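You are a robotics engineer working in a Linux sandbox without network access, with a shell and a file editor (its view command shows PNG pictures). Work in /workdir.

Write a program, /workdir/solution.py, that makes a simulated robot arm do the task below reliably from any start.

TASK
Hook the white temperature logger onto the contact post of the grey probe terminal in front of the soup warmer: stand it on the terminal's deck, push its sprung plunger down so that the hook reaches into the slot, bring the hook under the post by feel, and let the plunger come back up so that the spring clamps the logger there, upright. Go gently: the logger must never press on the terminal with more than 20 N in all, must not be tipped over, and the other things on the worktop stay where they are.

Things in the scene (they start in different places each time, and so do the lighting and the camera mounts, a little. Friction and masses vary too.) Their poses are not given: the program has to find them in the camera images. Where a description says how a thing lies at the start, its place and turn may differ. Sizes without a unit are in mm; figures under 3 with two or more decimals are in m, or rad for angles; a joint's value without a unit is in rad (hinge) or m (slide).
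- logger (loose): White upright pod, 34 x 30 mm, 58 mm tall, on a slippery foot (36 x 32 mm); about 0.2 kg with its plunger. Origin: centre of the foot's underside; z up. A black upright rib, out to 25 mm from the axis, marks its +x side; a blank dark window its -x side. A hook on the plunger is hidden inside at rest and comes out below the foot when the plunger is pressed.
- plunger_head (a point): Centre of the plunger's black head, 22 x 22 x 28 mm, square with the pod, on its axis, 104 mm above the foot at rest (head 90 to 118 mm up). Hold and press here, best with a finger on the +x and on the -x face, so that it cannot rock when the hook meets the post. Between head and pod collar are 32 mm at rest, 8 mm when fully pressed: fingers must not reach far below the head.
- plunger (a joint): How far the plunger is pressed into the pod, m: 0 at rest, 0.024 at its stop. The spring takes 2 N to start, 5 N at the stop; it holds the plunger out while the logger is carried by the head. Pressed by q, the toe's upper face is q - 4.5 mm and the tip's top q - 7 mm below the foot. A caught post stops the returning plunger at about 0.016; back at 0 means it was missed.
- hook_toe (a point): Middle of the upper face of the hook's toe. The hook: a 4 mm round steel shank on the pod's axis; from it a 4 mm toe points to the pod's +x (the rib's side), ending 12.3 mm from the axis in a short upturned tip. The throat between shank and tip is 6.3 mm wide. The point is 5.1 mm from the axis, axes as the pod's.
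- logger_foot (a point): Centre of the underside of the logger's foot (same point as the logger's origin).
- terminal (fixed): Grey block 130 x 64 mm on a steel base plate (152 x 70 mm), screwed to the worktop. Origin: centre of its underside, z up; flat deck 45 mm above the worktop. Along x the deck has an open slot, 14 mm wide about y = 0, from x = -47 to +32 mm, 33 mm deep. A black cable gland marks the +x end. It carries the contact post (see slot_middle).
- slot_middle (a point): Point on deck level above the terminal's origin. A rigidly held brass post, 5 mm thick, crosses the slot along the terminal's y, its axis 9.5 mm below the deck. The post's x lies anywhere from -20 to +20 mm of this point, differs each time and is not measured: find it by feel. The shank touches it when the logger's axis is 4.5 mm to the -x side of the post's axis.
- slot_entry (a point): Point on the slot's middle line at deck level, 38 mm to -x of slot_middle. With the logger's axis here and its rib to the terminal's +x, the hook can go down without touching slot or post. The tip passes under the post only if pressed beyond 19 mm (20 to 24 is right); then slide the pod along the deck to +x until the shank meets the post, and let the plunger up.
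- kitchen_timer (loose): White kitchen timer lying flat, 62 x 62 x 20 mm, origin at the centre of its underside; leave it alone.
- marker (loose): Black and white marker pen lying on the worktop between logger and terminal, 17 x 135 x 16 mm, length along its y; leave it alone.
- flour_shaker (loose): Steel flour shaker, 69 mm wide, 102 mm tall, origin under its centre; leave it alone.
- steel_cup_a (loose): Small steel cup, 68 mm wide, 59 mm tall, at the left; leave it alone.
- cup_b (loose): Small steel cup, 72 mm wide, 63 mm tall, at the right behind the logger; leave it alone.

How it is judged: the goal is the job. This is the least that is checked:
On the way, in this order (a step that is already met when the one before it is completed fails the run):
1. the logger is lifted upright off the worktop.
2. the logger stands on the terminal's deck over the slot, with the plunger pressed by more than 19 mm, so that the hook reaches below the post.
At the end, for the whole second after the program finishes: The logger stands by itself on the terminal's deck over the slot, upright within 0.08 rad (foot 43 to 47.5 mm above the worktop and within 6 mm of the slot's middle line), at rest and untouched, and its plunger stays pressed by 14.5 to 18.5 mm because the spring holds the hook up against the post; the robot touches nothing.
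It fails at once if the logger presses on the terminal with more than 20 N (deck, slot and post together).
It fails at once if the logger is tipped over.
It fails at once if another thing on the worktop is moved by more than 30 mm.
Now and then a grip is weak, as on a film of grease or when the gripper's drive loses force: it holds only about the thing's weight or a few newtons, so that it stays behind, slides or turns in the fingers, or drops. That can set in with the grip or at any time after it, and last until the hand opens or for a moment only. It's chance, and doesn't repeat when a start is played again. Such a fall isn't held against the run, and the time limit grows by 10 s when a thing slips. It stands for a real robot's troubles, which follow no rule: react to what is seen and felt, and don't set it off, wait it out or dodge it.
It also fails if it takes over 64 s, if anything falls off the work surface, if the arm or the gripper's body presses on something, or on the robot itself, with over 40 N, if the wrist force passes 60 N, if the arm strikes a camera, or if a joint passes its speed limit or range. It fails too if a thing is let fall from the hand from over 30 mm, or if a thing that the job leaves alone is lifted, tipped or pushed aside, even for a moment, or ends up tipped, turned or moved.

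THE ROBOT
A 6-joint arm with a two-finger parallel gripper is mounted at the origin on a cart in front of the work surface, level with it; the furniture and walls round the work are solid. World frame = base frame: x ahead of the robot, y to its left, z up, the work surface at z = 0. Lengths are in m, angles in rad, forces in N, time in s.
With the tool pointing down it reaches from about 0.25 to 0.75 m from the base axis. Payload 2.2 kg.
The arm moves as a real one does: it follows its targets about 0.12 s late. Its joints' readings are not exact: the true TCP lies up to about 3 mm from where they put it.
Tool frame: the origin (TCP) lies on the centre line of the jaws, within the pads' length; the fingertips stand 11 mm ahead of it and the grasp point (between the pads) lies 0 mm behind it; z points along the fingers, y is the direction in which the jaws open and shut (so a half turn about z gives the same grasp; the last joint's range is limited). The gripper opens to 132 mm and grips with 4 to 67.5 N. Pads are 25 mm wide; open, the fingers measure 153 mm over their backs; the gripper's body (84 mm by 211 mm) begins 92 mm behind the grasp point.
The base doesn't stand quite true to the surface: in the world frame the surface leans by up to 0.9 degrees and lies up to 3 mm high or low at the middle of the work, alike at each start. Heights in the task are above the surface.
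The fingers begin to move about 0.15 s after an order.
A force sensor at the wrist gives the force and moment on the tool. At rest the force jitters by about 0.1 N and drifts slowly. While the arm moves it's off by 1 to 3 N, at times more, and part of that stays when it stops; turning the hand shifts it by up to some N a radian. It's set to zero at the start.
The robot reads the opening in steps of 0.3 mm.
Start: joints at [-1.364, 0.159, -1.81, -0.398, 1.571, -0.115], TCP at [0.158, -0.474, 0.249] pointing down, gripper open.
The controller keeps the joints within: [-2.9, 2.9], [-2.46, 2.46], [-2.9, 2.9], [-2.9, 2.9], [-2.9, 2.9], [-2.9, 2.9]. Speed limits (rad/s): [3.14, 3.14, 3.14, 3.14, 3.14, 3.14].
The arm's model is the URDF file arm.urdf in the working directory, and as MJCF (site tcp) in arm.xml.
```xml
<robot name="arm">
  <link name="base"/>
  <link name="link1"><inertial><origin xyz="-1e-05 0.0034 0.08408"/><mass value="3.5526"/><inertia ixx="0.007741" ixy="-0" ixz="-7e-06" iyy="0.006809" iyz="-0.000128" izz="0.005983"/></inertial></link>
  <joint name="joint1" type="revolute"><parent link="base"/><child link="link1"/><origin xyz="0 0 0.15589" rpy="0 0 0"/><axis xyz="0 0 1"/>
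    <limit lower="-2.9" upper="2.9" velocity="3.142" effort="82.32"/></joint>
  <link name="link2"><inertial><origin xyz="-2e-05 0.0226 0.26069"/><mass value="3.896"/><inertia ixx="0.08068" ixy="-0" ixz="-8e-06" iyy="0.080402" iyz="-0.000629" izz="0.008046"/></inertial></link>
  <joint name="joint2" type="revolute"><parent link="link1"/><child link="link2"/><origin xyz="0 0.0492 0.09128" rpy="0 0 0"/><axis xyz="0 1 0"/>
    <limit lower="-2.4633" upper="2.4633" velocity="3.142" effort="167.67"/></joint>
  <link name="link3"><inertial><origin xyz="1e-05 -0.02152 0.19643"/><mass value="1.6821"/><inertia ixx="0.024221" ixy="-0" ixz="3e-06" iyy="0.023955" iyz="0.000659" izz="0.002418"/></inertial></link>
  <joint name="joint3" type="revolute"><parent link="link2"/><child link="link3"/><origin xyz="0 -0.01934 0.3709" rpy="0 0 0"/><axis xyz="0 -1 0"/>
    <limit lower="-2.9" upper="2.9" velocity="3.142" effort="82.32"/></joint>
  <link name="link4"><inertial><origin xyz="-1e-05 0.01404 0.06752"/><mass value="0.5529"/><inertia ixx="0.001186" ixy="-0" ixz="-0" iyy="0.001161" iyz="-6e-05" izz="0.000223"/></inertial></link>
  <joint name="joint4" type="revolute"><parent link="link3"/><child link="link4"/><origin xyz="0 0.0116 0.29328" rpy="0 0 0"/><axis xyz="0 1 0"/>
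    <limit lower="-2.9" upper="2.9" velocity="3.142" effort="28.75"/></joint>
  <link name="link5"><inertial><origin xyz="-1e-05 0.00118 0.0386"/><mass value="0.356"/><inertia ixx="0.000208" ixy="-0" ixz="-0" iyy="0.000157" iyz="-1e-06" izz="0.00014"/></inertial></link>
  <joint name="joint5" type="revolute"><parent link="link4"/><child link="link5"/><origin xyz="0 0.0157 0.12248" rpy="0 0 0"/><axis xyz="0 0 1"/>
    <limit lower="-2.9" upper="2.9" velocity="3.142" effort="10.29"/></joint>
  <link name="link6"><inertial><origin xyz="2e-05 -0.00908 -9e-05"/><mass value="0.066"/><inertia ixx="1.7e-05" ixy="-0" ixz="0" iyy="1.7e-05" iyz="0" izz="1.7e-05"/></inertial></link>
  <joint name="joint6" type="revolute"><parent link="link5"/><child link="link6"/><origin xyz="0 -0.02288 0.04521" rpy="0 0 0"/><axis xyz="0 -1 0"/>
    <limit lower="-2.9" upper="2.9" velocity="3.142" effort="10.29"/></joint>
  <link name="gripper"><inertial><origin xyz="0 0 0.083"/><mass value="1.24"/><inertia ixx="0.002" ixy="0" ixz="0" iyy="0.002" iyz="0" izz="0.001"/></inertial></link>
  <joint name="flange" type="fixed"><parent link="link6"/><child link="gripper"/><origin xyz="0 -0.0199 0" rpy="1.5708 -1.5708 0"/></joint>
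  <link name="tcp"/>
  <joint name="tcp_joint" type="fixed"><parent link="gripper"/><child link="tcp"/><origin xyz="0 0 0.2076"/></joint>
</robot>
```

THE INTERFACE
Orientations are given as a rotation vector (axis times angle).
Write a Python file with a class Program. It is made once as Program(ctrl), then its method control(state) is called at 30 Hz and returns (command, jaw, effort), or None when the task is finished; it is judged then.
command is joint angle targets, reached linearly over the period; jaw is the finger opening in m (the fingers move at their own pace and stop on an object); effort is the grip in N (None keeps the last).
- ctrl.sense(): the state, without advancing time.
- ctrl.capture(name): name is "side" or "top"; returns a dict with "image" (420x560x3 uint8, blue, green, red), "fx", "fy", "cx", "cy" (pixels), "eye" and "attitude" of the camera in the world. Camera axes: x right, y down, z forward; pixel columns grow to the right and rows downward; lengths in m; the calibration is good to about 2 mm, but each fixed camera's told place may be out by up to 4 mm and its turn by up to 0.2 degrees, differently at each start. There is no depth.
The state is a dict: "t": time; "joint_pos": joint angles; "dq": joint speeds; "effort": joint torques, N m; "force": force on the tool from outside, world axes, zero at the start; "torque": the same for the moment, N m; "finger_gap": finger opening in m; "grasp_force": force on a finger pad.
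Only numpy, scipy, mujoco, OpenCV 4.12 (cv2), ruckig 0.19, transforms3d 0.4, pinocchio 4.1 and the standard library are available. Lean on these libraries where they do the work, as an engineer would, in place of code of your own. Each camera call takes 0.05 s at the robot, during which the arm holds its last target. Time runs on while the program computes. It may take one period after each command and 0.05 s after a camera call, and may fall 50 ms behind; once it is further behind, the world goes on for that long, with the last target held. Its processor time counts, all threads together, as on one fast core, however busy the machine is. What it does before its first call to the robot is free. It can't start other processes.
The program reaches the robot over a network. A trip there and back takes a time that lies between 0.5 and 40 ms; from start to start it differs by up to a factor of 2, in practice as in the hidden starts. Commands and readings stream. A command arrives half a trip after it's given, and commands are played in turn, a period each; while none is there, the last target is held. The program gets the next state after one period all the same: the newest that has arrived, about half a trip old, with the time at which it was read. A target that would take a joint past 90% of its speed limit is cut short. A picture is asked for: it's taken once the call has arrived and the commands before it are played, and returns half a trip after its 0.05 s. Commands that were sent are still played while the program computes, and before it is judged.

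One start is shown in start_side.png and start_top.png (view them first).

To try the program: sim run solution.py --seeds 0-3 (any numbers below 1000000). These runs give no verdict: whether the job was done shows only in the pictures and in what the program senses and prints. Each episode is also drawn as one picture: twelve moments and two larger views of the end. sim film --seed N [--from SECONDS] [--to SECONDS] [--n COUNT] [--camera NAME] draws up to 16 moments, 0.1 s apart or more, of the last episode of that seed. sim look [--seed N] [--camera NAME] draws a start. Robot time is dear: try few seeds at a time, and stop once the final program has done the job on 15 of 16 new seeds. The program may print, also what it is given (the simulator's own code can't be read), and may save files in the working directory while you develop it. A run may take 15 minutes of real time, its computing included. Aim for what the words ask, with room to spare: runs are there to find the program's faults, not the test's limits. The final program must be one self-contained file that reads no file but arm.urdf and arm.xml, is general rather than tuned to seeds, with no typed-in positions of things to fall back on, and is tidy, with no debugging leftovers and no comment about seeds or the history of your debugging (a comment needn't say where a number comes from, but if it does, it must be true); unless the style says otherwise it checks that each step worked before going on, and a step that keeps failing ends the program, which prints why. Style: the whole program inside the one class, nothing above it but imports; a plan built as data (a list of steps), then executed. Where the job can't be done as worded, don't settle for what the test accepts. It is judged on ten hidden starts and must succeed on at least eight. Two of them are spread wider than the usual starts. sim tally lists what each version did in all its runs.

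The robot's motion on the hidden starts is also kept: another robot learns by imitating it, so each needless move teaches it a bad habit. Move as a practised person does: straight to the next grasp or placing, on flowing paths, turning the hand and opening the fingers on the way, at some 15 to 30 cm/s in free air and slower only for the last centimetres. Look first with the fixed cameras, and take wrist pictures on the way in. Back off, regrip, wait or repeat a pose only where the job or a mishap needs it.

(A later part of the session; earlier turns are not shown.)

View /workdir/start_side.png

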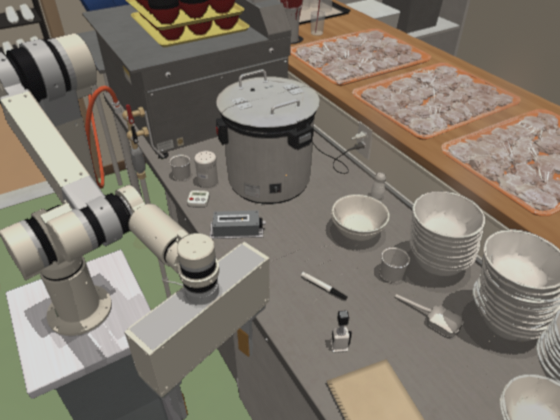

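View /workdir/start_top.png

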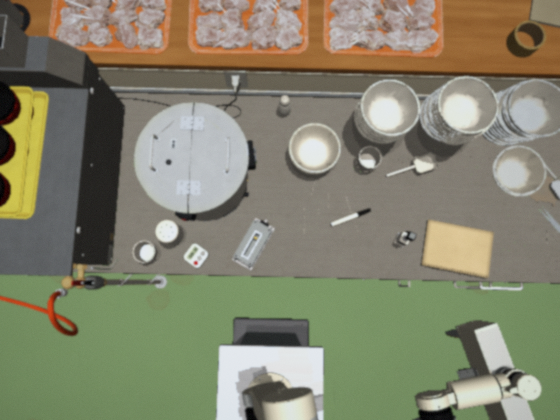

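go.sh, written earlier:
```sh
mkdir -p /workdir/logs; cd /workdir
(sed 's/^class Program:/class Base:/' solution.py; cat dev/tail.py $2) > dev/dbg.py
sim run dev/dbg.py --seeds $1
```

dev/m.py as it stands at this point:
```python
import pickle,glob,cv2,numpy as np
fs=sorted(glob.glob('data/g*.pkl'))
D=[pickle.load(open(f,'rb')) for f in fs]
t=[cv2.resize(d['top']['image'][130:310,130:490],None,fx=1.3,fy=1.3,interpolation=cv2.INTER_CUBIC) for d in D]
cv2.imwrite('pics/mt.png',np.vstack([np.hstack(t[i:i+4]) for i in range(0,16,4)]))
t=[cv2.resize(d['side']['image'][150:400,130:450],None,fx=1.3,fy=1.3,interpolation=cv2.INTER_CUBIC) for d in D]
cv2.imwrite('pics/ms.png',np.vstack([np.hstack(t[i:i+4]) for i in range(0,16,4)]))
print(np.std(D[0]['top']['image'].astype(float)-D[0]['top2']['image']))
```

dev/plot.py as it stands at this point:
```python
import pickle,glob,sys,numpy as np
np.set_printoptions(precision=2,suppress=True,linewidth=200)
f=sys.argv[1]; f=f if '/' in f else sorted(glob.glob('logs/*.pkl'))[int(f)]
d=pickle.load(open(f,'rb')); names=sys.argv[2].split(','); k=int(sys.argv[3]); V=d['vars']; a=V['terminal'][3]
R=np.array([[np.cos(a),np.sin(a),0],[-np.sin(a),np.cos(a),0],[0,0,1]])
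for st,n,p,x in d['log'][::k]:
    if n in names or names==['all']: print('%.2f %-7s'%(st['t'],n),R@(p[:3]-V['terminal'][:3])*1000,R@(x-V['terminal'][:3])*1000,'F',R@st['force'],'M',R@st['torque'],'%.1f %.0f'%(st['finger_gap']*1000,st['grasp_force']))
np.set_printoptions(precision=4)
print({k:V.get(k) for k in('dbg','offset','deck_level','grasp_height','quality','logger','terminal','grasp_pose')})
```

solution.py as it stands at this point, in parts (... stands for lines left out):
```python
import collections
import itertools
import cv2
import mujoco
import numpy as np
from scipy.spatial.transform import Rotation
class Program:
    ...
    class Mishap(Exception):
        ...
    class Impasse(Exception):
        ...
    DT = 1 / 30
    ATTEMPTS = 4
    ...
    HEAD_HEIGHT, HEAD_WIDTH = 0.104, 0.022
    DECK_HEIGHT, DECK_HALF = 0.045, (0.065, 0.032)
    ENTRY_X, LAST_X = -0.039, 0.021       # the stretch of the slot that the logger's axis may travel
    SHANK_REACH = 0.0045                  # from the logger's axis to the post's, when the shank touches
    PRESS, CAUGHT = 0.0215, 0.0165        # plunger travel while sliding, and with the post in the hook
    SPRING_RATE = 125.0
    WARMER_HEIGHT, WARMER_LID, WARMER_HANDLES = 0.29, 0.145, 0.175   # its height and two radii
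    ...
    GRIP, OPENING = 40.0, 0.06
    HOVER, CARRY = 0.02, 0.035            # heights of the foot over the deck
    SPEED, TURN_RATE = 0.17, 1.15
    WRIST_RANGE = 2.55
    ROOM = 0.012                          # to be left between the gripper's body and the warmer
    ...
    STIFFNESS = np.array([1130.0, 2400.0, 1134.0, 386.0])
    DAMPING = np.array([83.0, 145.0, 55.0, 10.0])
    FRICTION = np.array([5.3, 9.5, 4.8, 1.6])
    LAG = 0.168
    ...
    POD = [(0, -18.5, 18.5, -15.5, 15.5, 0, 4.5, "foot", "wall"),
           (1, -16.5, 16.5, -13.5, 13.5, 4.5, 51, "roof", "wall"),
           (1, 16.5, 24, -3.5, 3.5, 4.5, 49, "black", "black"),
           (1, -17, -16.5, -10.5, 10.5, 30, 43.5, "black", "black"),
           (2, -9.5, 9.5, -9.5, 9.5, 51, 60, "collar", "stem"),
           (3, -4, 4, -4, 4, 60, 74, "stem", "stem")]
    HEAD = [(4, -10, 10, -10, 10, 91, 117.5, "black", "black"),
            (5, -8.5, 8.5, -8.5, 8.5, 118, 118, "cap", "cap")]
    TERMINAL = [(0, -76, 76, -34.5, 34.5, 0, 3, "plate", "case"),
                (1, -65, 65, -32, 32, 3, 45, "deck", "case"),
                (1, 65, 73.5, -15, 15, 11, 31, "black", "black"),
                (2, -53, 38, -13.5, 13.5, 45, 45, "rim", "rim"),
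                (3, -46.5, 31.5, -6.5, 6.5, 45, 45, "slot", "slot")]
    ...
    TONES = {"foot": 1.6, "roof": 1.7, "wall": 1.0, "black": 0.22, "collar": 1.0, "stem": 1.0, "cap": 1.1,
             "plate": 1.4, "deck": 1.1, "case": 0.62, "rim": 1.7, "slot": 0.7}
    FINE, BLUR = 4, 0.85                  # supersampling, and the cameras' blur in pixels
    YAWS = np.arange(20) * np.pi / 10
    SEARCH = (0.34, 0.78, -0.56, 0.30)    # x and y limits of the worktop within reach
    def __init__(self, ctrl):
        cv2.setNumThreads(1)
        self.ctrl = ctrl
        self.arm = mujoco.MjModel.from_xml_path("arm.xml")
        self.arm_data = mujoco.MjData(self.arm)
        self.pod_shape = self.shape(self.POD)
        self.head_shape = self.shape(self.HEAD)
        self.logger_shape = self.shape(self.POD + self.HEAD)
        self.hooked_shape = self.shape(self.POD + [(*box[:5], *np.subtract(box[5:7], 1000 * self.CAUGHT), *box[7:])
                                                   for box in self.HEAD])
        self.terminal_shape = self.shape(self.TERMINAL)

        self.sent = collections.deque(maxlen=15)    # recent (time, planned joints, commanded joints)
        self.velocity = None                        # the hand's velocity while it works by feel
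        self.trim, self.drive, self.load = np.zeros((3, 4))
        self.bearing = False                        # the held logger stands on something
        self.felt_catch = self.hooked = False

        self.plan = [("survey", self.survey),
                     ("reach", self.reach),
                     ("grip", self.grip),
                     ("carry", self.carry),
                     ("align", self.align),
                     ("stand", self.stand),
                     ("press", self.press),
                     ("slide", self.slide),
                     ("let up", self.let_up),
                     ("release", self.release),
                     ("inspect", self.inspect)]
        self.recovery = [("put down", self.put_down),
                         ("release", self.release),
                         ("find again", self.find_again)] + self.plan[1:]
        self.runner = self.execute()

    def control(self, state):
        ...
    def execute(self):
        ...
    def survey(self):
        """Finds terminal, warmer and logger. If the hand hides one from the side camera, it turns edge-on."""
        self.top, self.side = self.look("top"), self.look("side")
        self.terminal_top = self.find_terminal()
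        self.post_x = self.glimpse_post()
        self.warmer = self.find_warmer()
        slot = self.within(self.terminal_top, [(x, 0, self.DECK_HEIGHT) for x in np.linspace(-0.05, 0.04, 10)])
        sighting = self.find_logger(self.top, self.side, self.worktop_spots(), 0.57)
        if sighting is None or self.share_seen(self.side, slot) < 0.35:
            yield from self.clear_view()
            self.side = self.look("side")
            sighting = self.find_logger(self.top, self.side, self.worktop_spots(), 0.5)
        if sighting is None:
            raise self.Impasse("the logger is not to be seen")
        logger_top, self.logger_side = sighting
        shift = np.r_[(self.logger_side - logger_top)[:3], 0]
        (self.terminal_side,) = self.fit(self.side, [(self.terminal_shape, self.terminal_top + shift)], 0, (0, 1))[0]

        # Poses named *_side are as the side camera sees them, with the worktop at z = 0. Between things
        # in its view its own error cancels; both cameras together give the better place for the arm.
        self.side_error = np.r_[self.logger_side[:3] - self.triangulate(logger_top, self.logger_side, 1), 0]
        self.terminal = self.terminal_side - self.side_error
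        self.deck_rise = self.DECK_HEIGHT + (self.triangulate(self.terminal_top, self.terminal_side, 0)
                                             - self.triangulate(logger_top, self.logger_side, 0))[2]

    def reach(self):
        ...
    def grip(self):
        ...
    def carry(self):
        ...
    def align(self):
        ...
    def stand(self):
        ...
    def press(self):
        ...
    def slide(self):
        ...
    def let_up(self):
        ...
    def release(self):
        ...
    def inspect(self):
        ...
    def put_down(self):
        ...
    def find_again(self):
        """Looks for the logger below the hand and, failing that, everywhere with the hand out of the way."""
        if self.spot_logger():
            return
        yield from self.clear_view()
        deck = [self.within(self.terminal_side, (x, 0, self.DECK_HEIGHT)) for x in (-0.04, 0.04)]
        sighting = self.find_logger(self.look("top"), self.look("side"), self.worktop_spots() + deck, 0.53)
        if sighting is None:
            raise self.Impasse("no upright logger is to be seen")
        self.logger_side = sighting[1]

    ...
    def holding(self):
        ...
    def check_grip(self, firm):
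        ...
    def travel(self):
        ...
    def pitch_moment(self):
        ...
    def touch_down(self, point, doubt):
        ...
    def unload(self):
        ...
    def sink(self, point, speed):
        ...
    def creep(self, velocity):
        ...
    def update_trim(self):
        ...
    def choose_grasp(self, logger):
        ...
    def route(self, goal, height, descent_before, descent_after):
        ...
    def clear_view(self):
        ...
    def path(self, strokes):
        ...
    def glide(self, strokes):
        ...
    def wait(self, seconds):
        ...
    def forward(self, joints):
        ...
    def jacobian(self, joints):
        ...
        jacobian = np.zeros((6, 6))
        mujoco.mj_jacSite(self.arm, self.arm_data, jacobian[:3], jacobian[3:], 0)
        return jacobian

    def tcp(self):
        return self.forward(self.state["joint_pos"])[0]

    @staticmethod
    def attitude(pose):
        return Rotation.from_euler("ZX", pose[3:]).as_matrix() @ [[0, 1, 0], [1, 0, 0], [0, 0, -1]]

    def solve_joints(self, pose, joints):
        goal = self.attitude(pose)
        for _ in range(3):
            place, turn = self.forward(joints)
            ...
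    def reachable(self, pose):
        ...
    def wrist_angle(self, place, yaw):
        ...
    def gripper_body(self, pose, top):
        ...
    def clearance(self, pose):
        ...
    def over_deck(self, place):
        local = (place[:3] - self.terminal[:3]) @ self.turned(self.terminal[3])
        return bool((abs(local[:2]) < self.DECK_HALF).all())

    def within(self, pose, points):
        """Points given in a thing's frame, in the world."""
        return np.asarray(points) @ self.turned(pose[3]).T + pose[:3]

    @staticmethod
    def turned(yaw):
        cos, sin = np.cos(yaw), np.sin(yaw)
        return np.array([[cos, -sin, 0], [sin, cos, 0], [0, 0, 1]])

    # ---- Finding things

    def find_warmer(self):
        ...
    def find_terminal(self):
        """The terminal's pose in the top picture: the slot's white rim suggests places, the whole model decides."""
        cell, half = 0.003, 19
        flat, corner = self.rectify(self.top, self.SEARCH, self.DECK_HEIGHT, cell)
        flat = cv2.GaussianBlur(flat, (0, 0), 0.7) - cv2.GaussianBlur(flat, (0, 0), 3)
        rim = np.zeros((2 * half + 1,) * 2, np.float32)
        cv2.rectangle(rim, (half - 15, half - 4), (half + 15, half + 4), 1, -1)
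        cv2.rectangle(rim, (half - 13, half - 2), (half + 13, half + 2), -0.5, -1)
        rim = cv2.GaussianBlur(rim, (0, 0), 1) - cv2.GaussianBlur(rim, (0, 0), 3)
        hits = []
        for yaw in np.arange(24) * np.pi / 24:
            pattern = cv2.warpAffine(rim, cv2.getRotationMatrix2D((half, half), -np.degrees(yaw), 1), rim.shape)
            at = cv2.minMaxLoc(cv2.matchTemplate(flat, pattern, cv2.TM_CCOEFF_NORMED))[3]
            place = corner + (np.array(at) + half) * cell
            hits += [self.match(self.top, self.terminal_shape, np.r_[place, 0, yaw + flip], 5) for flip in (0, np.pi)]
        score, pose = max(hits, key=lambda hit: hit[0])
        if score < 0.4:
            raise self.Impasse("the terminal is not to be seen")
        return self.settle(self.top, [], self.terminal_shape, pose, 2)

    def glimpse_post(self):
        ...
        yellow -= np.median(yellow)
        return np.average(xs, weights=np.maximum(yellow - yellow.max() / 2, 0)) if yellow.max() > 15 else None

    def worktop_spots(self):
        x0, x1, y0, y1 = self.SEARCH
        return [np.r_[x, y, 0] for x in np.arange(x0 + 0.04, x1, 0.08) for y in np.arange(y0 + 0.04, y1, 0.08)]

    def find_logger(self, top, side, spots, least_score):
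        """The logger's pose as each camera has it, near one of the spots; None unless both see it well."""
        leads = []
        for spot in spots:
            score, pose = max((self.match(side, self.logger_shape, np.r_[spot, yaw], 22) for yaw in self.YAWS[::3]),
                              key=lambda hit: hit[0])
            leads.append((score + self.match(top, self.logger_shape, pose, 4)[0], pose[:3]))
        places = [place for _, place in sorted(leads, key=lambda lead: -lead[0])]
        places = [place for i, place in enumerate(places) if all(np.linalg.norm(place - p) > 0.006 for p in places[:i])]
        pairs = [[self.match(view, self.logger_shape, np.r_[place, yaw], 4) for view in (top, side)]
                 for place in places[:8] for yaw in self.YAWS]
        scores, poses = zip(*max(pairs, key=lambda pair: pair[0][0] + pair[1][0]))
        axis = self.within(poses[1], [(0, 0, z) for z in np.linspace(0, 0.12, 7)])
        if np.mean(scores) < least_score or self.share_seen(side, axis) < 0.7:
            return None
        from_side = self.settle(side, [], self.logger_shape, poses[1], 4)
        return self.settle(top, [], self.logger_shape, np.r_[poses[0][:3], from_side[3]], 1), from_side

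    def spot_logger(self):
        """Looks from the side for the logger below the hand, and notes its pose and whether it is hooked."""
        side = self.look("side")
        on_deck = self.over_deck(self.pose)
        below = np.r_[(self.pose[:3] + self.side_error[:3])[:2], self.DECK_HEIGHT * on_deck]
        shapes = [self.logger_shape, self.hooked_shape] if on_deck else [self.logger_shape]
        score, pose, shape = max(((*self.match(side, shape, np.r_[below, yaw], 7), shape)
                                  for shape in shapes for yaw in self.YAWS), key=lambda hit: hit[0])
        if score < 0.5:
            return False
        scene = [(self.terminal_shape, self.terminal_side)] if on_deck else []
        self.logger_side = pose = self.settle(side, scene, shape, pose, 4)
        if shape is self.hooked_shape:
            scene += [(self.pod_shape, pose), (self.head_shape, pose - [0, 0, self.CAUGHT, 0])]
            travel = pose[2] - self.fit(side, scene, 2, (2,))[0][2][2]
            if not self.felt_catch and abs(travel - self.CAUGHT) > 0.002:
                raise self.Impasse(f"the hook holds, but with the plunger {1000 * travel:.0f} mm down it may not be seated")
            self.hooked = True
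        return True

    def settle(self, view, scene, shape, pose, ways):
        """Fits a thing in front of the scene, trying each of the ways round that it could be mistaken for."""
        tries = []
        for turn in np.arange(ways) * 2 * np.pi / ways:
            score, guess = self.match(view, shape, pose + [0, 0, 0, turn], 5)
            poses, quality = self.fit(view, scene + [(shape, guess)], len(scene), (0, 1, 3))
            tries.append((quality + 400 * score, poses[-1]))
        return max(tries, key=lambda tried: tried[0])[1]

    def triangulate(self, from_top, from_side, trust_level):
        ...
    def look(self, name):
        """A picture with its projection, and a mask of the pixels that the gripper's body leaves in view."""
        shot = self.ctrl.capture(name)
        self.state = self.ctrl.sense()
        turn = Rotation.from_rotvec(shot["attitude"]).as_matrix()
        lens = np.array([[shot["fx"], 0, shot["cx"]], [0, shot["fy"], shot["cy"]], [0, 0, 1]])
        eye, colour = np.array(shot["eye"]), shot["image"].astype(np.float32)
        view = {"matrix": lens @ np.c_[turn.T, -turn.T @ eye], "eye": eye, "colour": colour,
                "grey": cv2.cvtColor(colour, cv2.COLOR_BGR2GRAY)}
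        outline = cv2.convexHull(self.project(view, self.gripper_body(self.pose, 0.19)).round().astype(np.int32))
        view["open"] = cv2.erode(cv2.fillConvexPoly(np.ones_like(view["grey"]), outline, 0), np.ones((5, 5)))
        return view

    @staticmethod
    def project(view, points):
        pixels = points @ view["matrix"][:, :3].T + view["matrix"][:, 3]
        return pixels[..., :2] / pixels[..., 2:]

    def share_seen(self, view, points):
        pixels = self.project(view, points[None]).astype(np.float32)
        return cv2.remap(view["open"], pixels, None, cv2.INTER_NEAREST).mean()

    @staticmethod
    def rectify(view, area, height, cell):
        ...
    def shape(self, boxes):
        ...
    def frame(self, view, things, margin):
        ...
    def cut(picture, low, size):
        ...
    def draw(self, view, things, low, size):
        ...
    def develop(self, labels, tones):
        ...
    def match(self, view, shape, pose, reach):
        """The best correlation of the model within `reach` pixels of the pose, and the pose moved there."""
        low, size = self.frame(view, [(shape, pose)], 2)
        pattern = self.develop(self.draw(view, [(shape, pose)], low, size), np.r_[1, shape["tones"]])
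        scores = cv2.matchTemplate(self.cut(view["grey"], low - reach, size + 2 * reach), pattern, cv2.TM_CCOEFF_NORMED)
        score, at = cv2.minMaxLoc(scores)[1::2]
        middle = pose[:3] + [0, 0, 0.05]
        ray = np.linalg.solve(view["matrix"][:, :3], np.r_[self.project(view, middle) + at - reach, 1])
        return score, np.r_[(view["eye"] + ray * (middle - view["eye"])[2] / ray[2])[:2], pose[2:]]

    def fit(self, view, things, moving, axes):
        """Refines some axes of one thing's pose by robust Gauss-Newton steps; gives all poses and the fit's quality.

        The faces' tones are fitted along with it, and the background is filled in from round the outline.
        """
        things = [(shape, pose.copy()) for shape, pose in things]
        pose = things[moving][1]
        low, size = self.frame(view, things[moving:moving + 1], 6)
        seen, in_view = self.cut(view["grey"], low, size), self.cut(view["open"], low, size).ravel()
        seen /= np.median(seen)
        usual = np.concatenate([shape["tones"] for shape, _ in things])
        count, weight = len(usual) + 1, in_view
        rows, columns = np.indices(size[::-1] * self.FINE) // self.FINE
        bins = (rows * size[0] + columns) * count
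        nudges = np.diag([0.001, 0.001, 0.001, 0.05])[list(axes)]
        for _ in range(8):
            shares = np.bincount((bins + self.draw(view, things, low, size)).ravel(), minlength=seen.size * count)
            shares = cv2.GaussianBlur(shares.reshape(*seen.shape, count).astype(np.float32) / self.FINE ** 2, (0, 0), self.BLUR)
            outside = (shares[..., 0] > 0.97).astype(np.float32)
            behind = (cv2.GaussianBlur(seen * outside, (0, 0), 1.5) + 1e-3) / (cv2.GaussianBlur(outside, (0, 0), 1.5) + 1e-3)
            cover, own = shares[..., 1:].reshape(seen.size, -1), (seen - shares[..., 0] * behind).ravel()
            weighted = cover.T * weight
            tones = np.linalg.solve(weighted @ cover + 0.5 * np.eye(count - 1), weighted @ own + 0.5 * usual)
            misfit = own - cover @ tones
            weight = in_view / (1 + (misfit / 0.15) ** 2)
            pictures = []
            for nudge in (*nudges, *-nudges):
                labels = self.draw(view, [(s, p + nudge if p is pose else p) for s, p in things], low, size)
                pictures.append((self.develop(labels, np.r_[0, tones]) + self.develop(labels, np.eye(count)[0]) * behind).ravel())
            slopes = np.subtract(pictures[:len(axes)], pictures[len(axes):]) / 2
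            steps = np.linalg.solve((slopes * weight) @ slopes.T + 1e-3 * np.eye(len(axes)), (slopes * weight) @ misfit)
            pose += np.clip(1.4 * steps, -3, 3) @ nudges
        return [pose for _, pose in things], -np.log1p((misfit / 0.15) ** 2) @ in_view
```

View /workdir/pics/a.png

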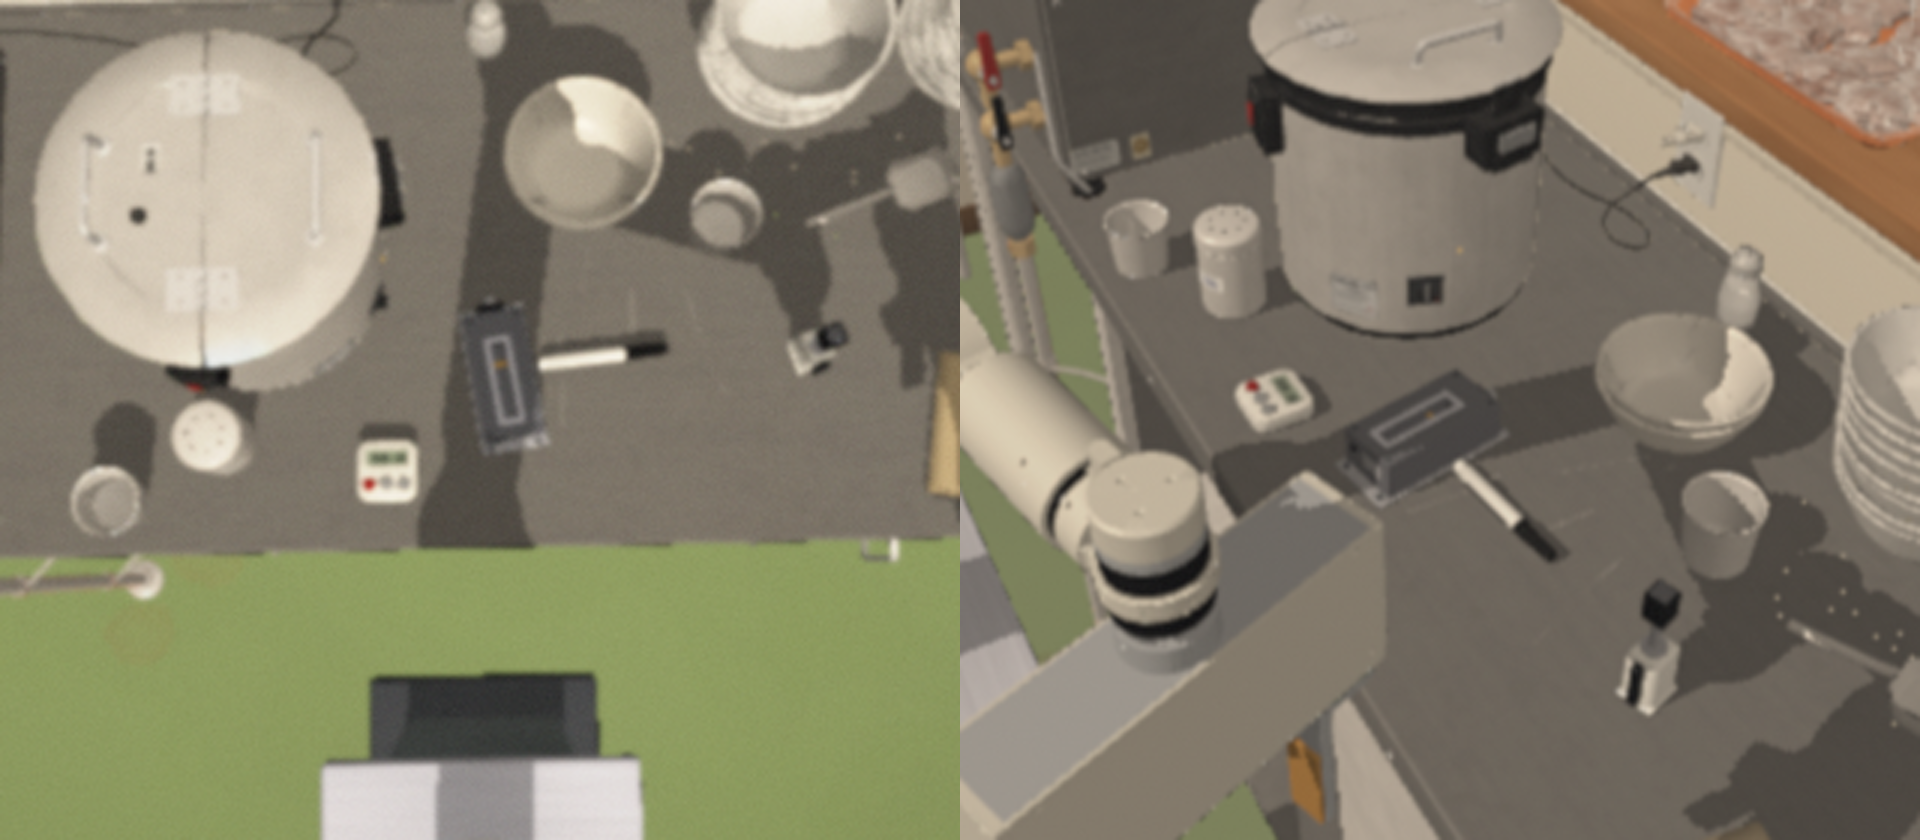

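```bash
cd /workdir; cp solution.py dev/v3.py; python - <<'E'
s=open('solution.py').read()
def rep(a,b):
    global s
    assert s.count(a)==1,a
    s=s.replace(a,b)
rep("""        flat = cv2.GaussianBlur(flat, (0, 0), 0.7) - cv2.GaussianBlur(flat, (0, 0), 3)
        rim = np.zeros((2 * half + 1,) * 2, np.float32)
        cv2.rectangle(rim, (half - 15, half - 4), (half + 15, half + 4), 1, -1)
        cv2.rectangle(rim, (half - 13, half - 2), (half + 13, half + 2), -0.5, -1)
        rim = cv2.GaussianBlur(rim, (0, 0), 1) - cv2.GaussianBlur(rim, (0, 0), 3)
""","""        rim = np.full((2 * half + 1,) * 2, self.TONES["deck"], np.float32)
        cv2.rectangle(rim, (half - 15, half - 4), (half + 15, half + 4), self.TONES["rim"], -1)
        cv2.rectangle(rim, (half - 13, half - 2), (half + 13, half + 2), self.TONES["slot"], -1)
        flat, rim = self.detail(flat), self.detail(cv2.GaussianBlur(rim, (0, 0), self.BLUR))
""")
rep("""        low, size = self.frame(view, [(shape, pose)], 2)
        pattern = self.develop(self.draw(view, [(shape, pose)], low, size), np.r_[1, shape["tones"]])
        scores = cv2.matchTemplate(self.cut(view["grey"],""","""        low, size = self.frame(view, [(shape, pose)], 2)
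        pattern = self.detail(self.develop(self.draw(view, [(shape, pose)], low, size), np.r_[1, shape["tones"]]))
        scores = cv2.matchTemplate(self.cut(view["detail"],""")
rep("""        outline = cv2.convexHull""","""        view["detail"] = self.detail(view["grey"])
        outline = cv2.convexHull""")
rep("""    def share_seen(""",'''    SG,TH=2.5,0.25
    def detail(self, picture):
        """Local contrast, softly limited: much the same in light and in shadow."""
        return np.tanh((picture / (cv2.GaussianBlur(picture, (0, 0), self.SG) + 1e-3) - 1) / self.TH)

    def share_seen(''')
open('solution.py','w').write(s)
E
cat > dev/shadow.py <<'E'
import pickle,glob,cv2,numpy as np,time,sys,os
from multiprocessing import Pool
sys.path.insert(0,'.'); sys.path.insert(0,'dev'); import solution, v3
np.set_printoptions(precision=2,suppress=True,linewidth=200)
FS=sorted(glob.glob('data/g*.pkl'))
def mk(M,d):
    class C:
        def capture(s,n): return d[n]
        def sense(s): return d['st']
    p=M.Program(C()); p.pose=np.r_[.158,-.474,.249,-2.82,0]; p.top,p.side=p.look('top'),p.look('side'); return p
def est(p):
    sc=[]; st=p.settle
    def settle(view,scene,shape,pose,ways): sc.append(p.match(view,shape,pose,3)[0]); return st(view,scene,shape,pose,ways)
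    p.settle=settle
    try: T=p.terminal_top=p.find_terminal()
    except p.Impasse: return None
    L=p.find_logger(p.top,p.side,p.worktop_spots(),0)
    if L is None: return None
    Ts=p.fit(p.side,[(p.terminal_shape,T+np.r_[(L[1]-L[0])[:3],0])],0,(0,1))[0][0]
    return T,L[0],L[1],Ts,p.glimpse_post() or np.nan,p.find_warmer(),sc
def job(a):
    i,k,cfg=a; d=pickle.load(open(FS[i],'rb')); M=v3 if cfg is None else solution
    if cfg: solution.Program.SG,solution.Program.TH=cfg
    ref=est(mk(solution if i==56 else v3,d))
    if ref is None: return None
    if k:
        rng=np.random.default_rng(i*10+k); p=mk(v3,d); d=pickle.loads(pickle.dumps(d))
        for n,v in(('top',p.top),('side',p.side)):
            m=np.zeros((420,560),np.float32)
            for P in(ref[0],ref[1]):
                c=p.project(v,P[:3]+[0,0,.045])+rng.normal(size=2)*10
                cv2.fillConvexPoly(m,cv2.boxPoints((tuple(c),(rng.uniform(20,50),160),rng.uniform(0,180))).astype(np.int32),1)
            d[n]['image']=(d[n]['image']*(1-.42*cv2.GaussianBlur(m,(0,0),.9))[...,None]).astype(np.uint8)
    e=est(mk(M,d))
    if e is None: return [i,99,99,99,99,9,9,0,0,0,0]
    w=lambda a:abs((a+np.pi)%(2*np.pi)-np.pi)
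    return [i]+[np.linalg.norm((e[j]-ref[j])[:2])*1e3 for j in range(4)]+[w(e[0][3]-ref[0][3]),w(e[2][3]-ref[2][3]),abs(e[4]-ref[4])*1e3,np.linalg.norm(e[5]-ref[5])*1e3,e[6][0],np.mean(e[6][1:])]
if __name__=='__main__':
  with Pool(4) as P:
    for cfg in eval(sys.argv[1]):
      for ks in((0,),(1,2)):
        A=np.array([r for r in P.map(job,[(i,k,cfg) for i in range(len(FS)) for k in ks]) if r]); bad=(A[:,1:5].max(1)>6)|(A[:,5:7].max(1)>.3)
        print(cfg,ks,len(A),'bad',A[bad,0],'\n   max',np.nanmax(A[~bad,1:9],0),'rms',np.sqrt(np.nanmean(A[~bad,1:9]**2,0)),'minscore',A[~bad,9:].min(0),'nopost',np.isnan(A[:,7]).sum()); 
        if cfg and bad.any(): print(A[bad])
E
time OMP_NUM_THREADS=1 python dev/shadow.py "[None,(2.5,.25),(4,.4),(2,.15)]"
```

```text
None (0,) 56 bad [56.] 
   max [0. 0. 0. 0. 0. 0. 0. 0.] rms [0. 0. 0. 0. 0. 0. 0. 0.] minscore [0.61 0.61] nopost 0
None (1, 2) 112 bad [ 0.  1.  2.  2.  3.  3.  4.  5.  6.  8.  8.  9. 10. 11. 13. 15. 15. 17. 18. 19. 19. 21. 23. 24. 25. 27. 28. 28. 29. 29. 30. 31. 31. 32. 32. 33. 33. 34. 34. 35. 35. 36. 36. 37. 37. 41. 42. 42. 43.
 43. 45. 45. 46. 46. 48. 50. 50. 51. 51. 53. 54. 54. 56. 56.] 
   max [2.65 1.62 1.   3.08 0.03 0.07 1.29 7.07] rms [0.61 0.44 0.4  0.92 0.01 0.02 0.43 3.31] minscore [0.41 0.43] nopost 24
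(2.5, 0.25) (0,) 56 bad [] 
   max [0.07 0.16 0.15 2.48 0.   0.02 0.08 0.  ] rms [0.02 0.06 0.04 0.36 0.   0.   0.01 0.  ] minscore [0.57 0.67] nopost 0
(2.5, 0.25) (1, 2) 112 bad [ 3.  4.  8.  9. 10. 17. 24. 27. 27. 30. 32. 33. 43. 45. 46. 48. 54.] 
   max [5.72 1.64 1.2  3.7  0.06 0.12 2.2  7.07] rms [0.94 0.4  0.4  0.81 0.01 0.02 0.53 2.95] minscore [0.48 0.62] nopost 3
[[ 3.   16.48  0.01  0.12 15.76  3.1   0.02  1.34  0.    0.61  0.69]
 [ 4.   99.   99.   99.   99.    9.    9.    0.    0.    0.    0.  ]
 [ 8.   19.24  0.29  0.12 14.35  3.11  0.    9.32  0.    0.68  0.68]
 [ 9.   16.92  0.54  1.25 17.84  3.09  0.04 17.27  0.    0.65  0.69]
 [10.   19.41  0.02  0.19 15.23  3.12  0.     nan  0.    0.55  0.81]
 [17.   14.33  0.03  0.38  6.26  3.14  0.02  6.45  0.    0.64  0.72]
 [24.   18.58  0.35  0.17 14.82  3.07  0.01 22.82  0.    0.48  0.74]
 [27.   99.   99.   99.   99.    9.    9.    0.    0.    0.    0.  ]
 [27.   19.09  0.08  0.05 13.56  3.1   0.01   nan  0.    0.52  0.76]
 [30.    0.16  0.09  0.78  9.56  0.01  0.02  0.15  0.    0.69  0.72]
 [32.   21.46  0.57  0.48 15.55  3.07  0.02  5.79  0.    0.53  0.78]
 [33.   18.07  0.03  0.12 18.39  3.13  0.01  5.66  0.    0.73  0.81]
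 [43.   20.55  0.27  0.2  14.25  3.05  0.   12.97  0.    0.56  0.74]
 [45.    0.15  0.02  0.21  7.1   0.    0.    0.13  0.    0.6   0.76]
 [46.   22.18  0.09  0.11 15.7   3.09  0.03   nan  0.    0.65  0.82]
 [48.   17.69  0.15  0.57 15.78  3.08  0.03 28.5   0.    0.56  0.74]
 [54.   16.7   0.1   0.3  16.45  3.13  0.01 16.34  0.    0.64  0.78]]
(4, 0.4) (0,) 56 bad [] 
   max [0.07 0.2  0.12 0.56 0.   0.02 0.08 0.  ] rms [0.01 0.06 0.04 0.15 0.   0.   0.01 0.  ] minscore [0.59 0.66] nopost 0
(4, 0.4) (1, 2) 112 bad [ 3.  4.  8. 10. 24. 30. 32. 33. 43. 45. 46. 48. 54.] 
   max [5.72 1.64 1.25 3.11 0.06 0.12 2.2  7.07] rms [0.93 0.4  0.41 0.79 0.01 0.02 0.53 2.89] minscore [0.46 0.61] nopost 2
[[ 3.   16.48  0.01  0.12 15.76  3.1   0.02  1.34  0.    0.62  0.69]
 [ 4.   25.36  1.2   0.31 14.27  3.1   0.02 10.83  5.    0.63  0.7 ]
 [ 8.   19.24  0.29  0.12 14.35  3.11  0.    9.32  0.    0.63  0.68]
 [10.   19.41  0.02  0.19 15.23  3.12  0.     nan  0.    0.54  0.82]
 [24.   18.58  0.35  0.17 14.82  3.07  0.01 22.82  0.    0.5   0.73]
 [30.    0.16  0.13  0.88 10.9   0.01  0.01  0.15  0.    0.66  0.71]
 [32.   21.46  0.57  0.48 15.55  3.07  0.02  5.79  0.    0.5   0.77]
 [33.   18.07  0.03  0.12 18.39  3.13  0.01  5.66  0.    0.72  0.82]
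 [43.   20.55  0.27  0.14 14.43  3.05  0.01 12.97  0.    0.53  0.73]
 [45.    0.15  0.08  0.21  6.94  0.    0.    0.15  0.    0.59  0.75]
 [46.   22.18  0.09  0.11 15.7   3.09  0.03   nan  0.    0.63  0.83]
 [48.   17.69  0.15  0.57 15.78  3.08  0.03 28.5   0.    0.54  0.74]
 [54.   16.7   0.1   0.3  16.45  3.13  0.01 16.34  0.    0.62  0.77]]
(2, 0.15) (0,) 56 bad [] 
   max [0.07 0.16 0.16 1.66 0.   0.04 0.08 0.  ] rms [0.02 0.06 0.05 0.26 0.   0.01 0.01 0.  ] minscore [0.56 0.67] nopost 0
(2, 0.15) (1, 2) 112 bad [ 3.  4.  8.  9. 10. 17. 24. 27. 27. 30. 32. 33. 34. 43. 45. 46. 48. 54.] 
   max [5.72 1.78 1.24 3.7  0.06 0.13 2.2  7.07] rms [0.89 0.4  0.39 0.81 0.01 0.02 0.52 2.96] minscore [0.46 0.62] nopost 4
[[ 3.   16.48  0.01  0.12 15.76  3.1   0.02  1.34  0.    0.59  0.67]
 [ 4.   25.36  1.2   0.31 14.27  3.1   0.02 10.83  5.    0.64  0.68]
 [ 8.   19.24  0.29  0.12 14.35  3.11  0.    9.32  0.    0.67  0.65]
 [ 9.   16.92  0.54  1.25 17.84  3.09  0.04 17.27  0.    0.63  0.68]
 [10.   19.41  0.02  0.19 15.23  3.12  0.     nan  0.    0.54  0.79]
 [17.   14.33  0.03  0.38  6.26  3.14  0.02  6.45  0.    0.63  0.69]
 [24.   18.58  0.35  0.17 14.82  3.07  0.01 22.82  0.    0.47  0.72]
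 [27.   99.   99.   99.   99.    9.    9.    0.    0.    0.    0.  ]
 [27.   19.09  0.08  0.05 13.56  3.1   0.01   nan  0.    0.5   0.73]
 [30.    0.16  0.09  0.78  9.56  0.01  0.02  0.15  0.    0.67  0.69]
 [32.   21.46  0.57  0.48 15.55  3.07  0.02  5.79  0.    0.52  0.75]
 [33.   18.07  0.03  0.12 18.39  3.13  0.01  5.66  0.    0.71  0.79]
 [34.   13.78  0.37  1.    9.27  3.13  0.04   nan  0.    0.66  0.73]
 [43.   20.55  0.27  0.2  14.25  3.05  0.   12.97  0.    0.55  0.72]
 [45.    0.15  0.02  0.21  7.08  0.    0.    0.15  0.    0.57  0.73]
 [46.   22.18  0.09  0.11 15.7   3.09  0.03   nan  0.    0.65  0.79]
 [48.   18.32  0.15  0.57 15.47  3.06  0.03 29.04  0.    0.55  0.71]
 [54.   16.79  0.1   0.3  16.67  3.12  0.01 16.25  0.    0.63  0.76]]

real	2m49.074s
user	9m52.945s
sys	0m3.454s
```

```bash
cd /workdir; python - <<'E'
s=open('solution.py').read()
def rep(a,b):
    global s
    assert s.count(a)==1,a
    s=s.replace(a,b)
rep("SG,TH=2.5,0.25","SG,TH,LS,WT=3.5,0.35,3,400")
rep("400 * score","self.WT * score")
rep("""        seen, in_view = self.cut(view["grey"], low, size), self.cut(view["open"], low, size).ravel()
        seen /= np.median(seen)
        usual = np.concatenate([shape["tones"] for shape, _ in things])
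""","""        grey, in_view = self.cut(view["grey"], low, size), self.cut(view["open"], low, size).ravel()
        tones = usual = np.concatenate([shape["tones"] for shape, _ in things])
""")
rep("minlength=seen.size * count","minlength=grey.size * count")
rep("shares.reshape(*seen.shape, count)","shares.reshape(*grey.shape, count)")
rep("""            outside = (shares""","""            seen = grey / self.light(grey, shares @ np.r_[1, tones])
            outside = (shares""")
rep("""    def fit(""",'''    def light(self, grey, model):
        """How brightly each place is lit, going by the median ratio of picture to model round it."""
        if self.LS<0: return cv2.GaussianBlur(grey,(0,0),-self.LS)/cv2.GaussianBlur(model,(0,0),-self.LS)
        return cv2.medianBlur(np.clip(grey / model, 1, 255).astype(np.uint8), 2*self.LS+1)

    def fit(''')
open('solution.py','w').write(s)
s=open('dev/shadow.py').read()
s=s.replace("solution.Program.SG,solution.Program.TH=cfg","solution.Program.LS,solution.Program.WT=cfg")
s=s.replace("    ref=est(mk(solution if i==56 else v3,d))\n","""    c='dev/ref%d.pkl'%i
    if not os.path.exists(c): pickle.dump(est(mk(solution if i==56 else v3,d)),open(c,'wb'))
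    ref=pickle.load(open(c,'rb'))
""").replace("    e=est(mk(M,d))","    p=mk(M,d)\n    if len(sys.argv)<3: p.worktop_spots=lambda:[ref[2][:3]]\n    e=est(p)").replace("        if cfg and bad.any(): print(A[bad])","        print(A[bad][:,[0,1,4,5,6]].tolist().__len__(),np.round(A[bad][:,[0,1,4,5,6]],1).tolist())")
open('dev/shadow.py','w').write(s)
E
time OMP_NUM_THREADS=1 python dev/shadow.py "[(-3,400),(-5,400),(4,400),(7,400),(10,400)]"
```

```text
(-3, 400) (0,) 56 bad [] 
   max [0.63 0.55 0.55 1.11 0.   0.04 0.57 0.  ] rms [0.22 0.24 0.21 0.27 0.   0.01 0.18 0.  ] minscore [0.6  0.66] nopost 0
0 []
(-3, 400) (1, 2) 112 bad [] 
   max [1.   1.04 0.72 1.73 0.02 0.05 0.89 7.07] rms [0.38 0.32 0.3  0.38 0.01 0.02 0.3  2.75] minscore [0.47 0.63] nopost 0
0 []
(-5, 400) (0,) 56 bad [] 
   max [0.44 0.56 0.36 0.71 0.   0.03 0.47 0.  ] rms [0.19 0.19 0.12 0.2  0.   0.01 0.16 0.  ] minscore [0.6  0.67] nopost 0
0 []
(-5, 400) (1, 2) 112 bad [] 
   max [1.51 1.15 0.82 2.89 0.03 0.08 1.07 7.07] rms [0.48 0.35 0.3  0.52 0.01 0.02 0.37 2.75] minscore [0.47 0.63] nopost 0
0 []
(4, 400) (0,) 56 bad [] 
   max [0.59 0.64 0.56 0.93 0.   0.03 0.52 0.  ] rms [0.23 0.26 0.18 0.25 0.   0.01 0.17 0.  ] minscore [0.6  0.67] nopost 0
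0 []
(4, 400) (1, 2) 112 bad [] 
   max [0.54 0.83 0.59 0.98 0.01 0.06 0.48 7.07] rms [0.25 0.3  0.22 0.29 0.   0.01 0.2  2.75] minscore [0.47 0.63] nopost 0
0 []
(7, 400) (0,) 56 bad [] 
   max [0.43 0.51 0.36 1.9  0.01 0.03 0.41 0.  ] rms [0.18 0.17 0.11 0.34 0.   0.01 0.14 0.  ] minscore [0.6  0.67] nopost 0
0 []
(7, 400) (1, 2) 112 bad [] 
   max [0.5  0.91 0.51 1.17 0.01 0.06 0.49 7.07] rms [0.22 0.26 0.2  0.29 0.   0.01 0.17 2.75] minscore [0.47 0.63] nopost 0
0 []
(10, 400) (0,) 56 bad [] 
   max [0.5  0.44 0.69 0.92 0.   0.02 0.55 0.  ] rms [0.14 0.14 0.14 0.23 0.   0.01 0.13 0.  ] minscore [0.6  0.67] nopost 0
0 []
(10, 400) (1, 2) 112 bad [] 
   max [0.49 0.9  0.63 1.4  0.01 0.05 0.43 7.07] rms [0.21 0.24 0.21 0.31 0.   0.01 0.17 2.75] minscore [0.47 0.63] nopost 0
0 []

real	0m53.992s
user	3m7.450s
sys	0m3.622s
```

```bash
cd /workdir; python - <<'E'
s=open('solution.py').read()
def rep(a,b):
    global s
    assert s.count(a)==1,a
    s=s.replace(a,b)
rep('''    def light(self, grey, model):
        """How brightly each place is lit, going by the median ratio of picture to model round it."""
        if self.LS<0: return cv2.GaussianBlur(grey,(0,0),-self.LS)/cv2.GaussianBlur(model,(0,0),-self.LS)
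        return cv2.medianBlur(np.clip(grey / model, 1, 255).astype(np.uint8), 2*self.LS+1)

''','')
rep("""            seen = grey / self.light(grey, shares @ np.r_[1, tones])
""","""            light = np.clip(grey / np.maximum(shares @ np.r_[1, tones], 0.05), 1, 255)
            seen = grey / cv2.medianBlur(light.astype(np.uint8), 11)
""")
rep("""    SG,TH,LS,WT=3.5,0.35,3,400
    def detail(self, picture):""","""    @staticmethod
    def detail(picture):""")
rep("self.SG","3.5"); rep("self.TH","0.35"); rep("self.WT","400")
rep("The faces' tones are fitted along with it, and the background is filled in from round the outline.","The faces' tones are fitted along with it, shadows are divided out by the local median ratio of\n        picture to model, and the background is filled in from round the outline.")
open('solution.py','w').write(s)
E
cat > dev/thr.py <<'E'
import pickle,glob,cv2,numpy as np,sys
sys.path.insert(0,'dev'); from shadow import *
def job(i):
    d=pickle.load(open(FS[i],'rb')); p=mk(solution,d); e=est(p)
    if e is None: return [np.nan]*5
    L=e[2]; rng=np.random.default_rng(i)
    side=max(p.match(p.side,p.logger_shape,np.r_[L[:3],y],7)[0] for y in p.YAWS)
    d=pickle.loads(pickle.dumps(d))
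    for n,v in(('top',p.top),('side',p.side)):
        m=np.zeros((420,560),np.uint8)
        for sh,P in((p.logger_shape,L),)+(((p.terminal_shape,e[0]),) if i%2 else ()):
            lo,sz=p.frame(v,[(sh,P)],4); m[lo[1]:lo[1]+sz[1],lo[0]:lo[0]+sz[0]]=1
        d[n]['image']=cv2.inpaint(d[n]['image'],m,3,cv2.INPAINT_TELEA)
    q=mk(solution,d); sc=[]; q.share_seen=lambda *a:1; q.settle=lambda v,s,sh,po,w:(sc.append(q.match(v,sh,po,3)[0]),po)[1]
    try: q.find_terminal()
    except q.Impasse: sc.append(.39)
    q.find_logger(q.top,q.side,q.worktop_spots(),0)
    fs=max(q.match(q.side,q.logger_shape,np.r_[xy,0,y],7)[0] for xy in L[:2]+rng.normal(size=(6,2))*.07 for y in q.YAWS)
    return np.mean(e[6][1:]),np.mean(sc[1:]),side,fs,sc[0] if i%2 else 0
with Pool(4) as P: A=np.array(P.map(job,range(len(FS))))
print('true pair',np.sort(A[:,0])[:4],'false pair',np.sort(A[:,1])[-6:],'true side',np.sort(A[:,2])[:4],'false side',np.sort(A[:,3])[-6:],'false term',np.sort(A[:,4])[-6:])
for f in sorted(glob.glob('logs/*.pkl'))[3:]:
    d=pickle.load(open(f,'rb')); V=d['vars']
    for n,t,st,s in d['shots']:
        if st not in('inspect','find again'): continue
        p=mk(solution,dict(top=s,side=s,st=None)); pose=[l[2] for l in d['log'] if l[0]['t']<=t][-1]; p.terminal=V['terminal']
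        b=np.r_[(pose[:3]+V['side_error'][:3])[:2],.045*p.over_deck(pose)]
        print(st,[round(max(p.match(p.side,sh,np.r_[b,y],7)[0] for y in p.YAWS),2) for sh in(p.logger_shape,p.hooked_shape)])
E
OMP_NUM_THREADS=1 python dev/thr.py
```

```text
true pair [0.66 0.69 0.71 0.71] false pair [0.42 0.43 0.44 0.44 0.47  nan] true side [0.68 0.7  0.7  0.72] false side [0.39 0.41 0.42 0.44 0.47  nan] false term [0.39 0.39 0.39 0.4  0.43  nan]
inspect [0.45, 0.61]
inspect [0.44, 0.68]
inspect [0.47, 0.67]
inspect [0.4, 0.63]
inspect [0.48, 0.68]
inspect [0.45, 0.66]
find again [0.23, 0.26]
find again [0.37, 0.38]
find again [0.19, 0.19]
inspect [0.48, 0.79]
find again [0.78, 0.66]
inspect [0.65, 0.78]
find again [0.76, 0.51]
inspect [0.52, 0.73]
inspect [0.56, 0.79]
```

```bash
cd /workdir; python - <<'E'
s=open('solution.py').read()
def rep(a,b):
    global s
    assert s.count(a)==1,a
    s=s.replace(a,b)
rep("self.worktop_spots(), 0.57)","self.worktop_spots())"); rep("self.worktop_spots(), 0.5)","self.worktop_spots())"); rep("+ deck, 0.53)","+ deck)")
rep("spots, least_score):","spots):"); rep("< least_score","< self.LIKENESS")
rep("    YAWS =","    LIKENESS = 0.53                       # the least correlation with its model at which the logger is believed\n    YAWS =")
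rep("        if score < 0.4:","        if score < 0.44:")
rep('''Looks from the side for the logger below the hand, and notes its pose and whether it is hooked."""
        side = self.look("side")
        on_deck = self.over_deck(self.pose)
        below = np.r_[(self.pose[:3] + self.side_error[:3])[:2], self.DECK_HEIGHT * on_deck]
        shapes = [self.logger_shape, self.hooked_shape] if on_deck else [self.logger_shape]
        score, pose, shape = max(((*self.match(side, shape, np.r_[below, yaw], 7), shape)
                                  for shape in shapes for yaw in self.YAWS), key=lambda hit: hit[0])
        if score < 0.5:
            return False
        scene = [(self.terminal_shape, self.terminal_side)] if on_deck else []
''','''Looks from the side below the hand and where the logger last stood; notes its pose and if it is hooked."""
        side = self.look("side")
        below = np.r_[(self.pose[:3] + self.side_error[:3])[:2], self.DECK_HEIGHT * self.over_deck(self.pose)]
        guesses = [(self.logger_shape, below), (self.logger_shape, self.logger_side[:3])]
        guesses += [(self.hooked_shape, below)] * self.over_deck(self.pose)
        score, pose, shape = max(((*self.match(side, shape, np.r_[place, yaw], 7), shape)
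                                  for shape, place in guesses for yaw in self.YAWS), key=lambda hit: hit[0])
        if score < self.LIKENESS:
            return False
        scene = [(self.terminal_shape, self.terminal_side)] if pose[2] > 0 else []
''')
rep("Looks for the logger below the hand and, failing that,","Looks for the logger near the hand and, failing that,")
open('solution.py','w').write(s)
E
i=110; for k in behind drop pressslip hoverdrop; do (cat dev/fault.py; echo "KIND='$k'") > dev/f.py; echo "== $k"; bash dev/go.sh $i dev/f.py; i=$((i+1)); done
```

```text
== behind
seed 110: ran (18.82 s, 0.64 s of it while the program computed)
  peaks (forces smoothed over 0.04 s; joint_speed as a share of its limit): {'wrist_N': 5.62, 'joint_speed': 0.53}
  printed:
    Step 'carry' failed: the fingers are 15.7 mm apart, not on the head.
    The logger is hooked onto the post.
    15482823.pkl find again: pose [ 109.4 -178.2    0. ] yaw 1.13 post -10.5; lean 0.00 shift [2.7 3.7] sag 5.1; surprise 1.6; felt-seen -0.2 depth 21.9; caught 16.6; cam travel 16.4; inspect: pose [-14.1   1.   45. ] yaw -0.06 post -10.5
seed 110 drawn, picture: /workdir/pics/film_71_110.png
1 run
== drop
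seed 111: ran (11.54 s, 0.72 s of it while the program computed)
  peaks (forces smoothed over 0.04 s; joint_speed as a share of its limit): {'wrist_N': 4.15, 'joint_speed': 0.58}
  printed:
    Step 'carry' failed: the fingers are 17.3 mm apart, not on the head.
    Giving up at step 'find again': no upright logger is to be seen.
    15495316.pkl 
seed 111 drawn, picture: /workdir/pics/film_72_111.png
1 run
== pressslip
seed 112: ran (22.62 s, 0.68 s of it while the program computed)
  peaks (forces smoothed over 0.04 s; joint_speed as a share of its limit): {'wrist_N': 5.42, 'joint_speed': 0.6}
  printed:
    Step 'press' failed: the fingers slid down the head.
    The logger is hooked onto the post.
    15517329.pkl lean 0.00 shift [-3.4  3.6] sag 0.5; surprise 0.9; find again: pose [-42.    0.3  45. ] yaw 0.06 post -17.2; lean 0.00 shift [-1.4  1.4] sag 0.5; surprise -0.1; felt-seen 0.5 depth 21.9; caught 16.3; cam travel 15.8; inspect: pose [-22.3   1.7  45. ] yaw 0.02 post -17.2
seed 112 drawn, picture: /workdir/pics/film_73_112.png
1 run
== hoverdrop
seed 113: ran (24.83 s, 0.67 s of it while the program computed)
  peaks (forces smoothed over 0.04 s; joint_speed as a share of its limit): {'wrist_N': 7.66, 'joint_speed': 0.41}
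  printed:
    Step 'slide' failed: the fingers slid down the head.
    The logger is hooked onto the post.
    15538431.pkl lean 0.00 shift [-2.5  3. ] sag 1.7; surprise 18.7; find again: pose [-38. -11.  45.] yaw -0.00 post -1.6; lean 0.00 shift [-2.  -0.7] sag 0.0; surprise -0.2; felt-seen 1.3 depth 21.9; caught 16.5; cam travel 15.6; inspect: pose [-5.3  0.5 45. ] yaw -0.04 post -1.6
seed 113 drawn, picture: /workdir/pics/film_74_113.png
1 run
```

View /workdir/pics/film_72_111.png

```bash
cd /workdir; python dev/plot.py -1 stand,press,slide,"put down" 3 | head -75 | cut -c1-150
```

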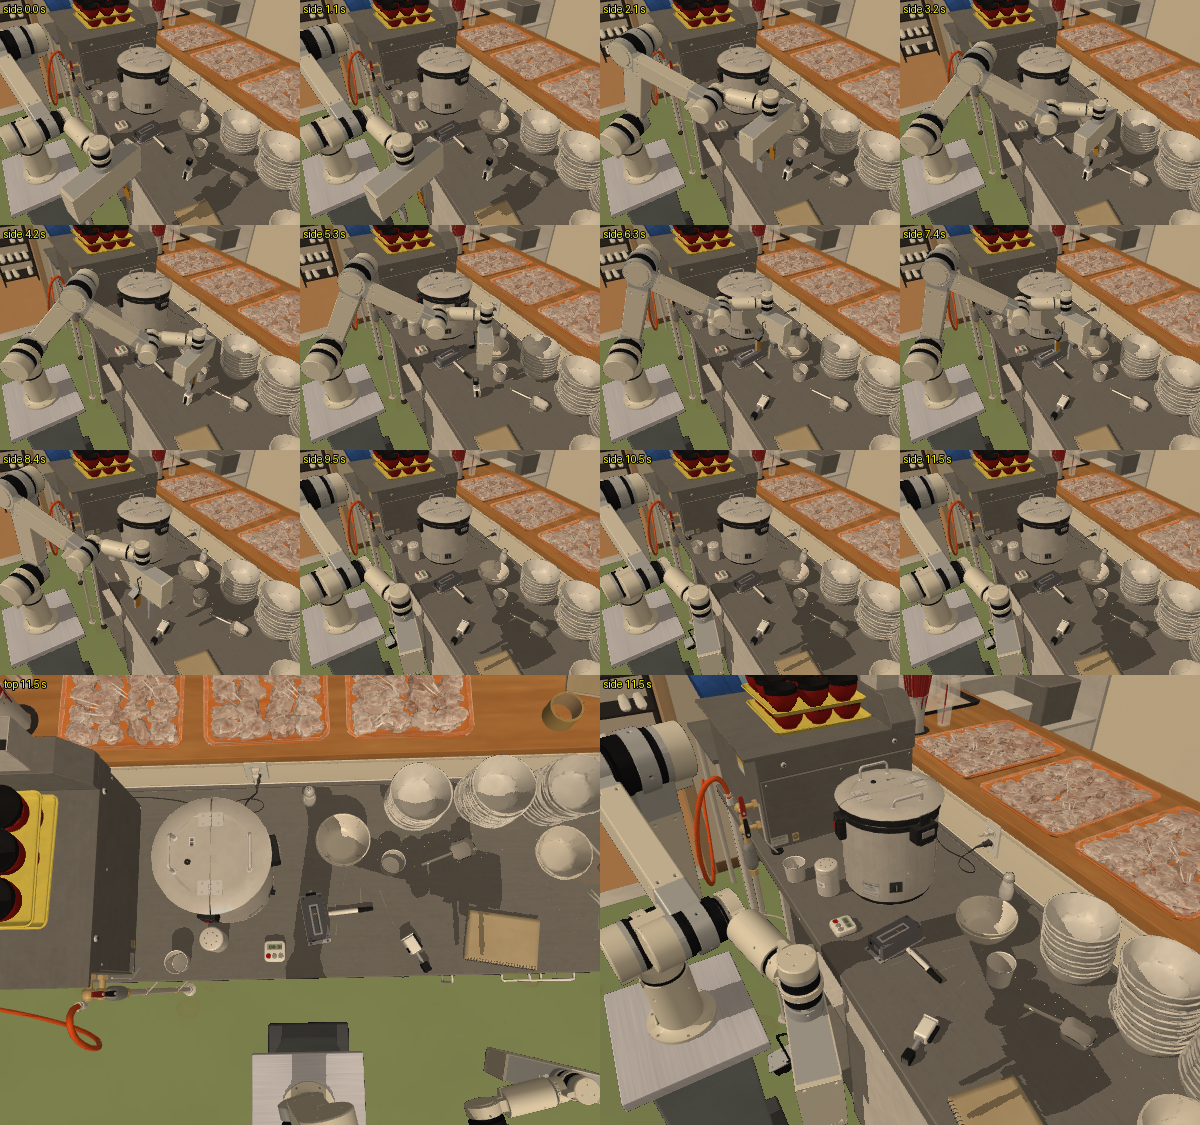

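```text
Traceback (most recent call last):
  File "/workdir/dev/plot.py", line 6, in <module>
    for st,n,p,x in d['log'][::k]:
        ^^^^^^^^
ValueError: too many values to unpack (expected 4)
```

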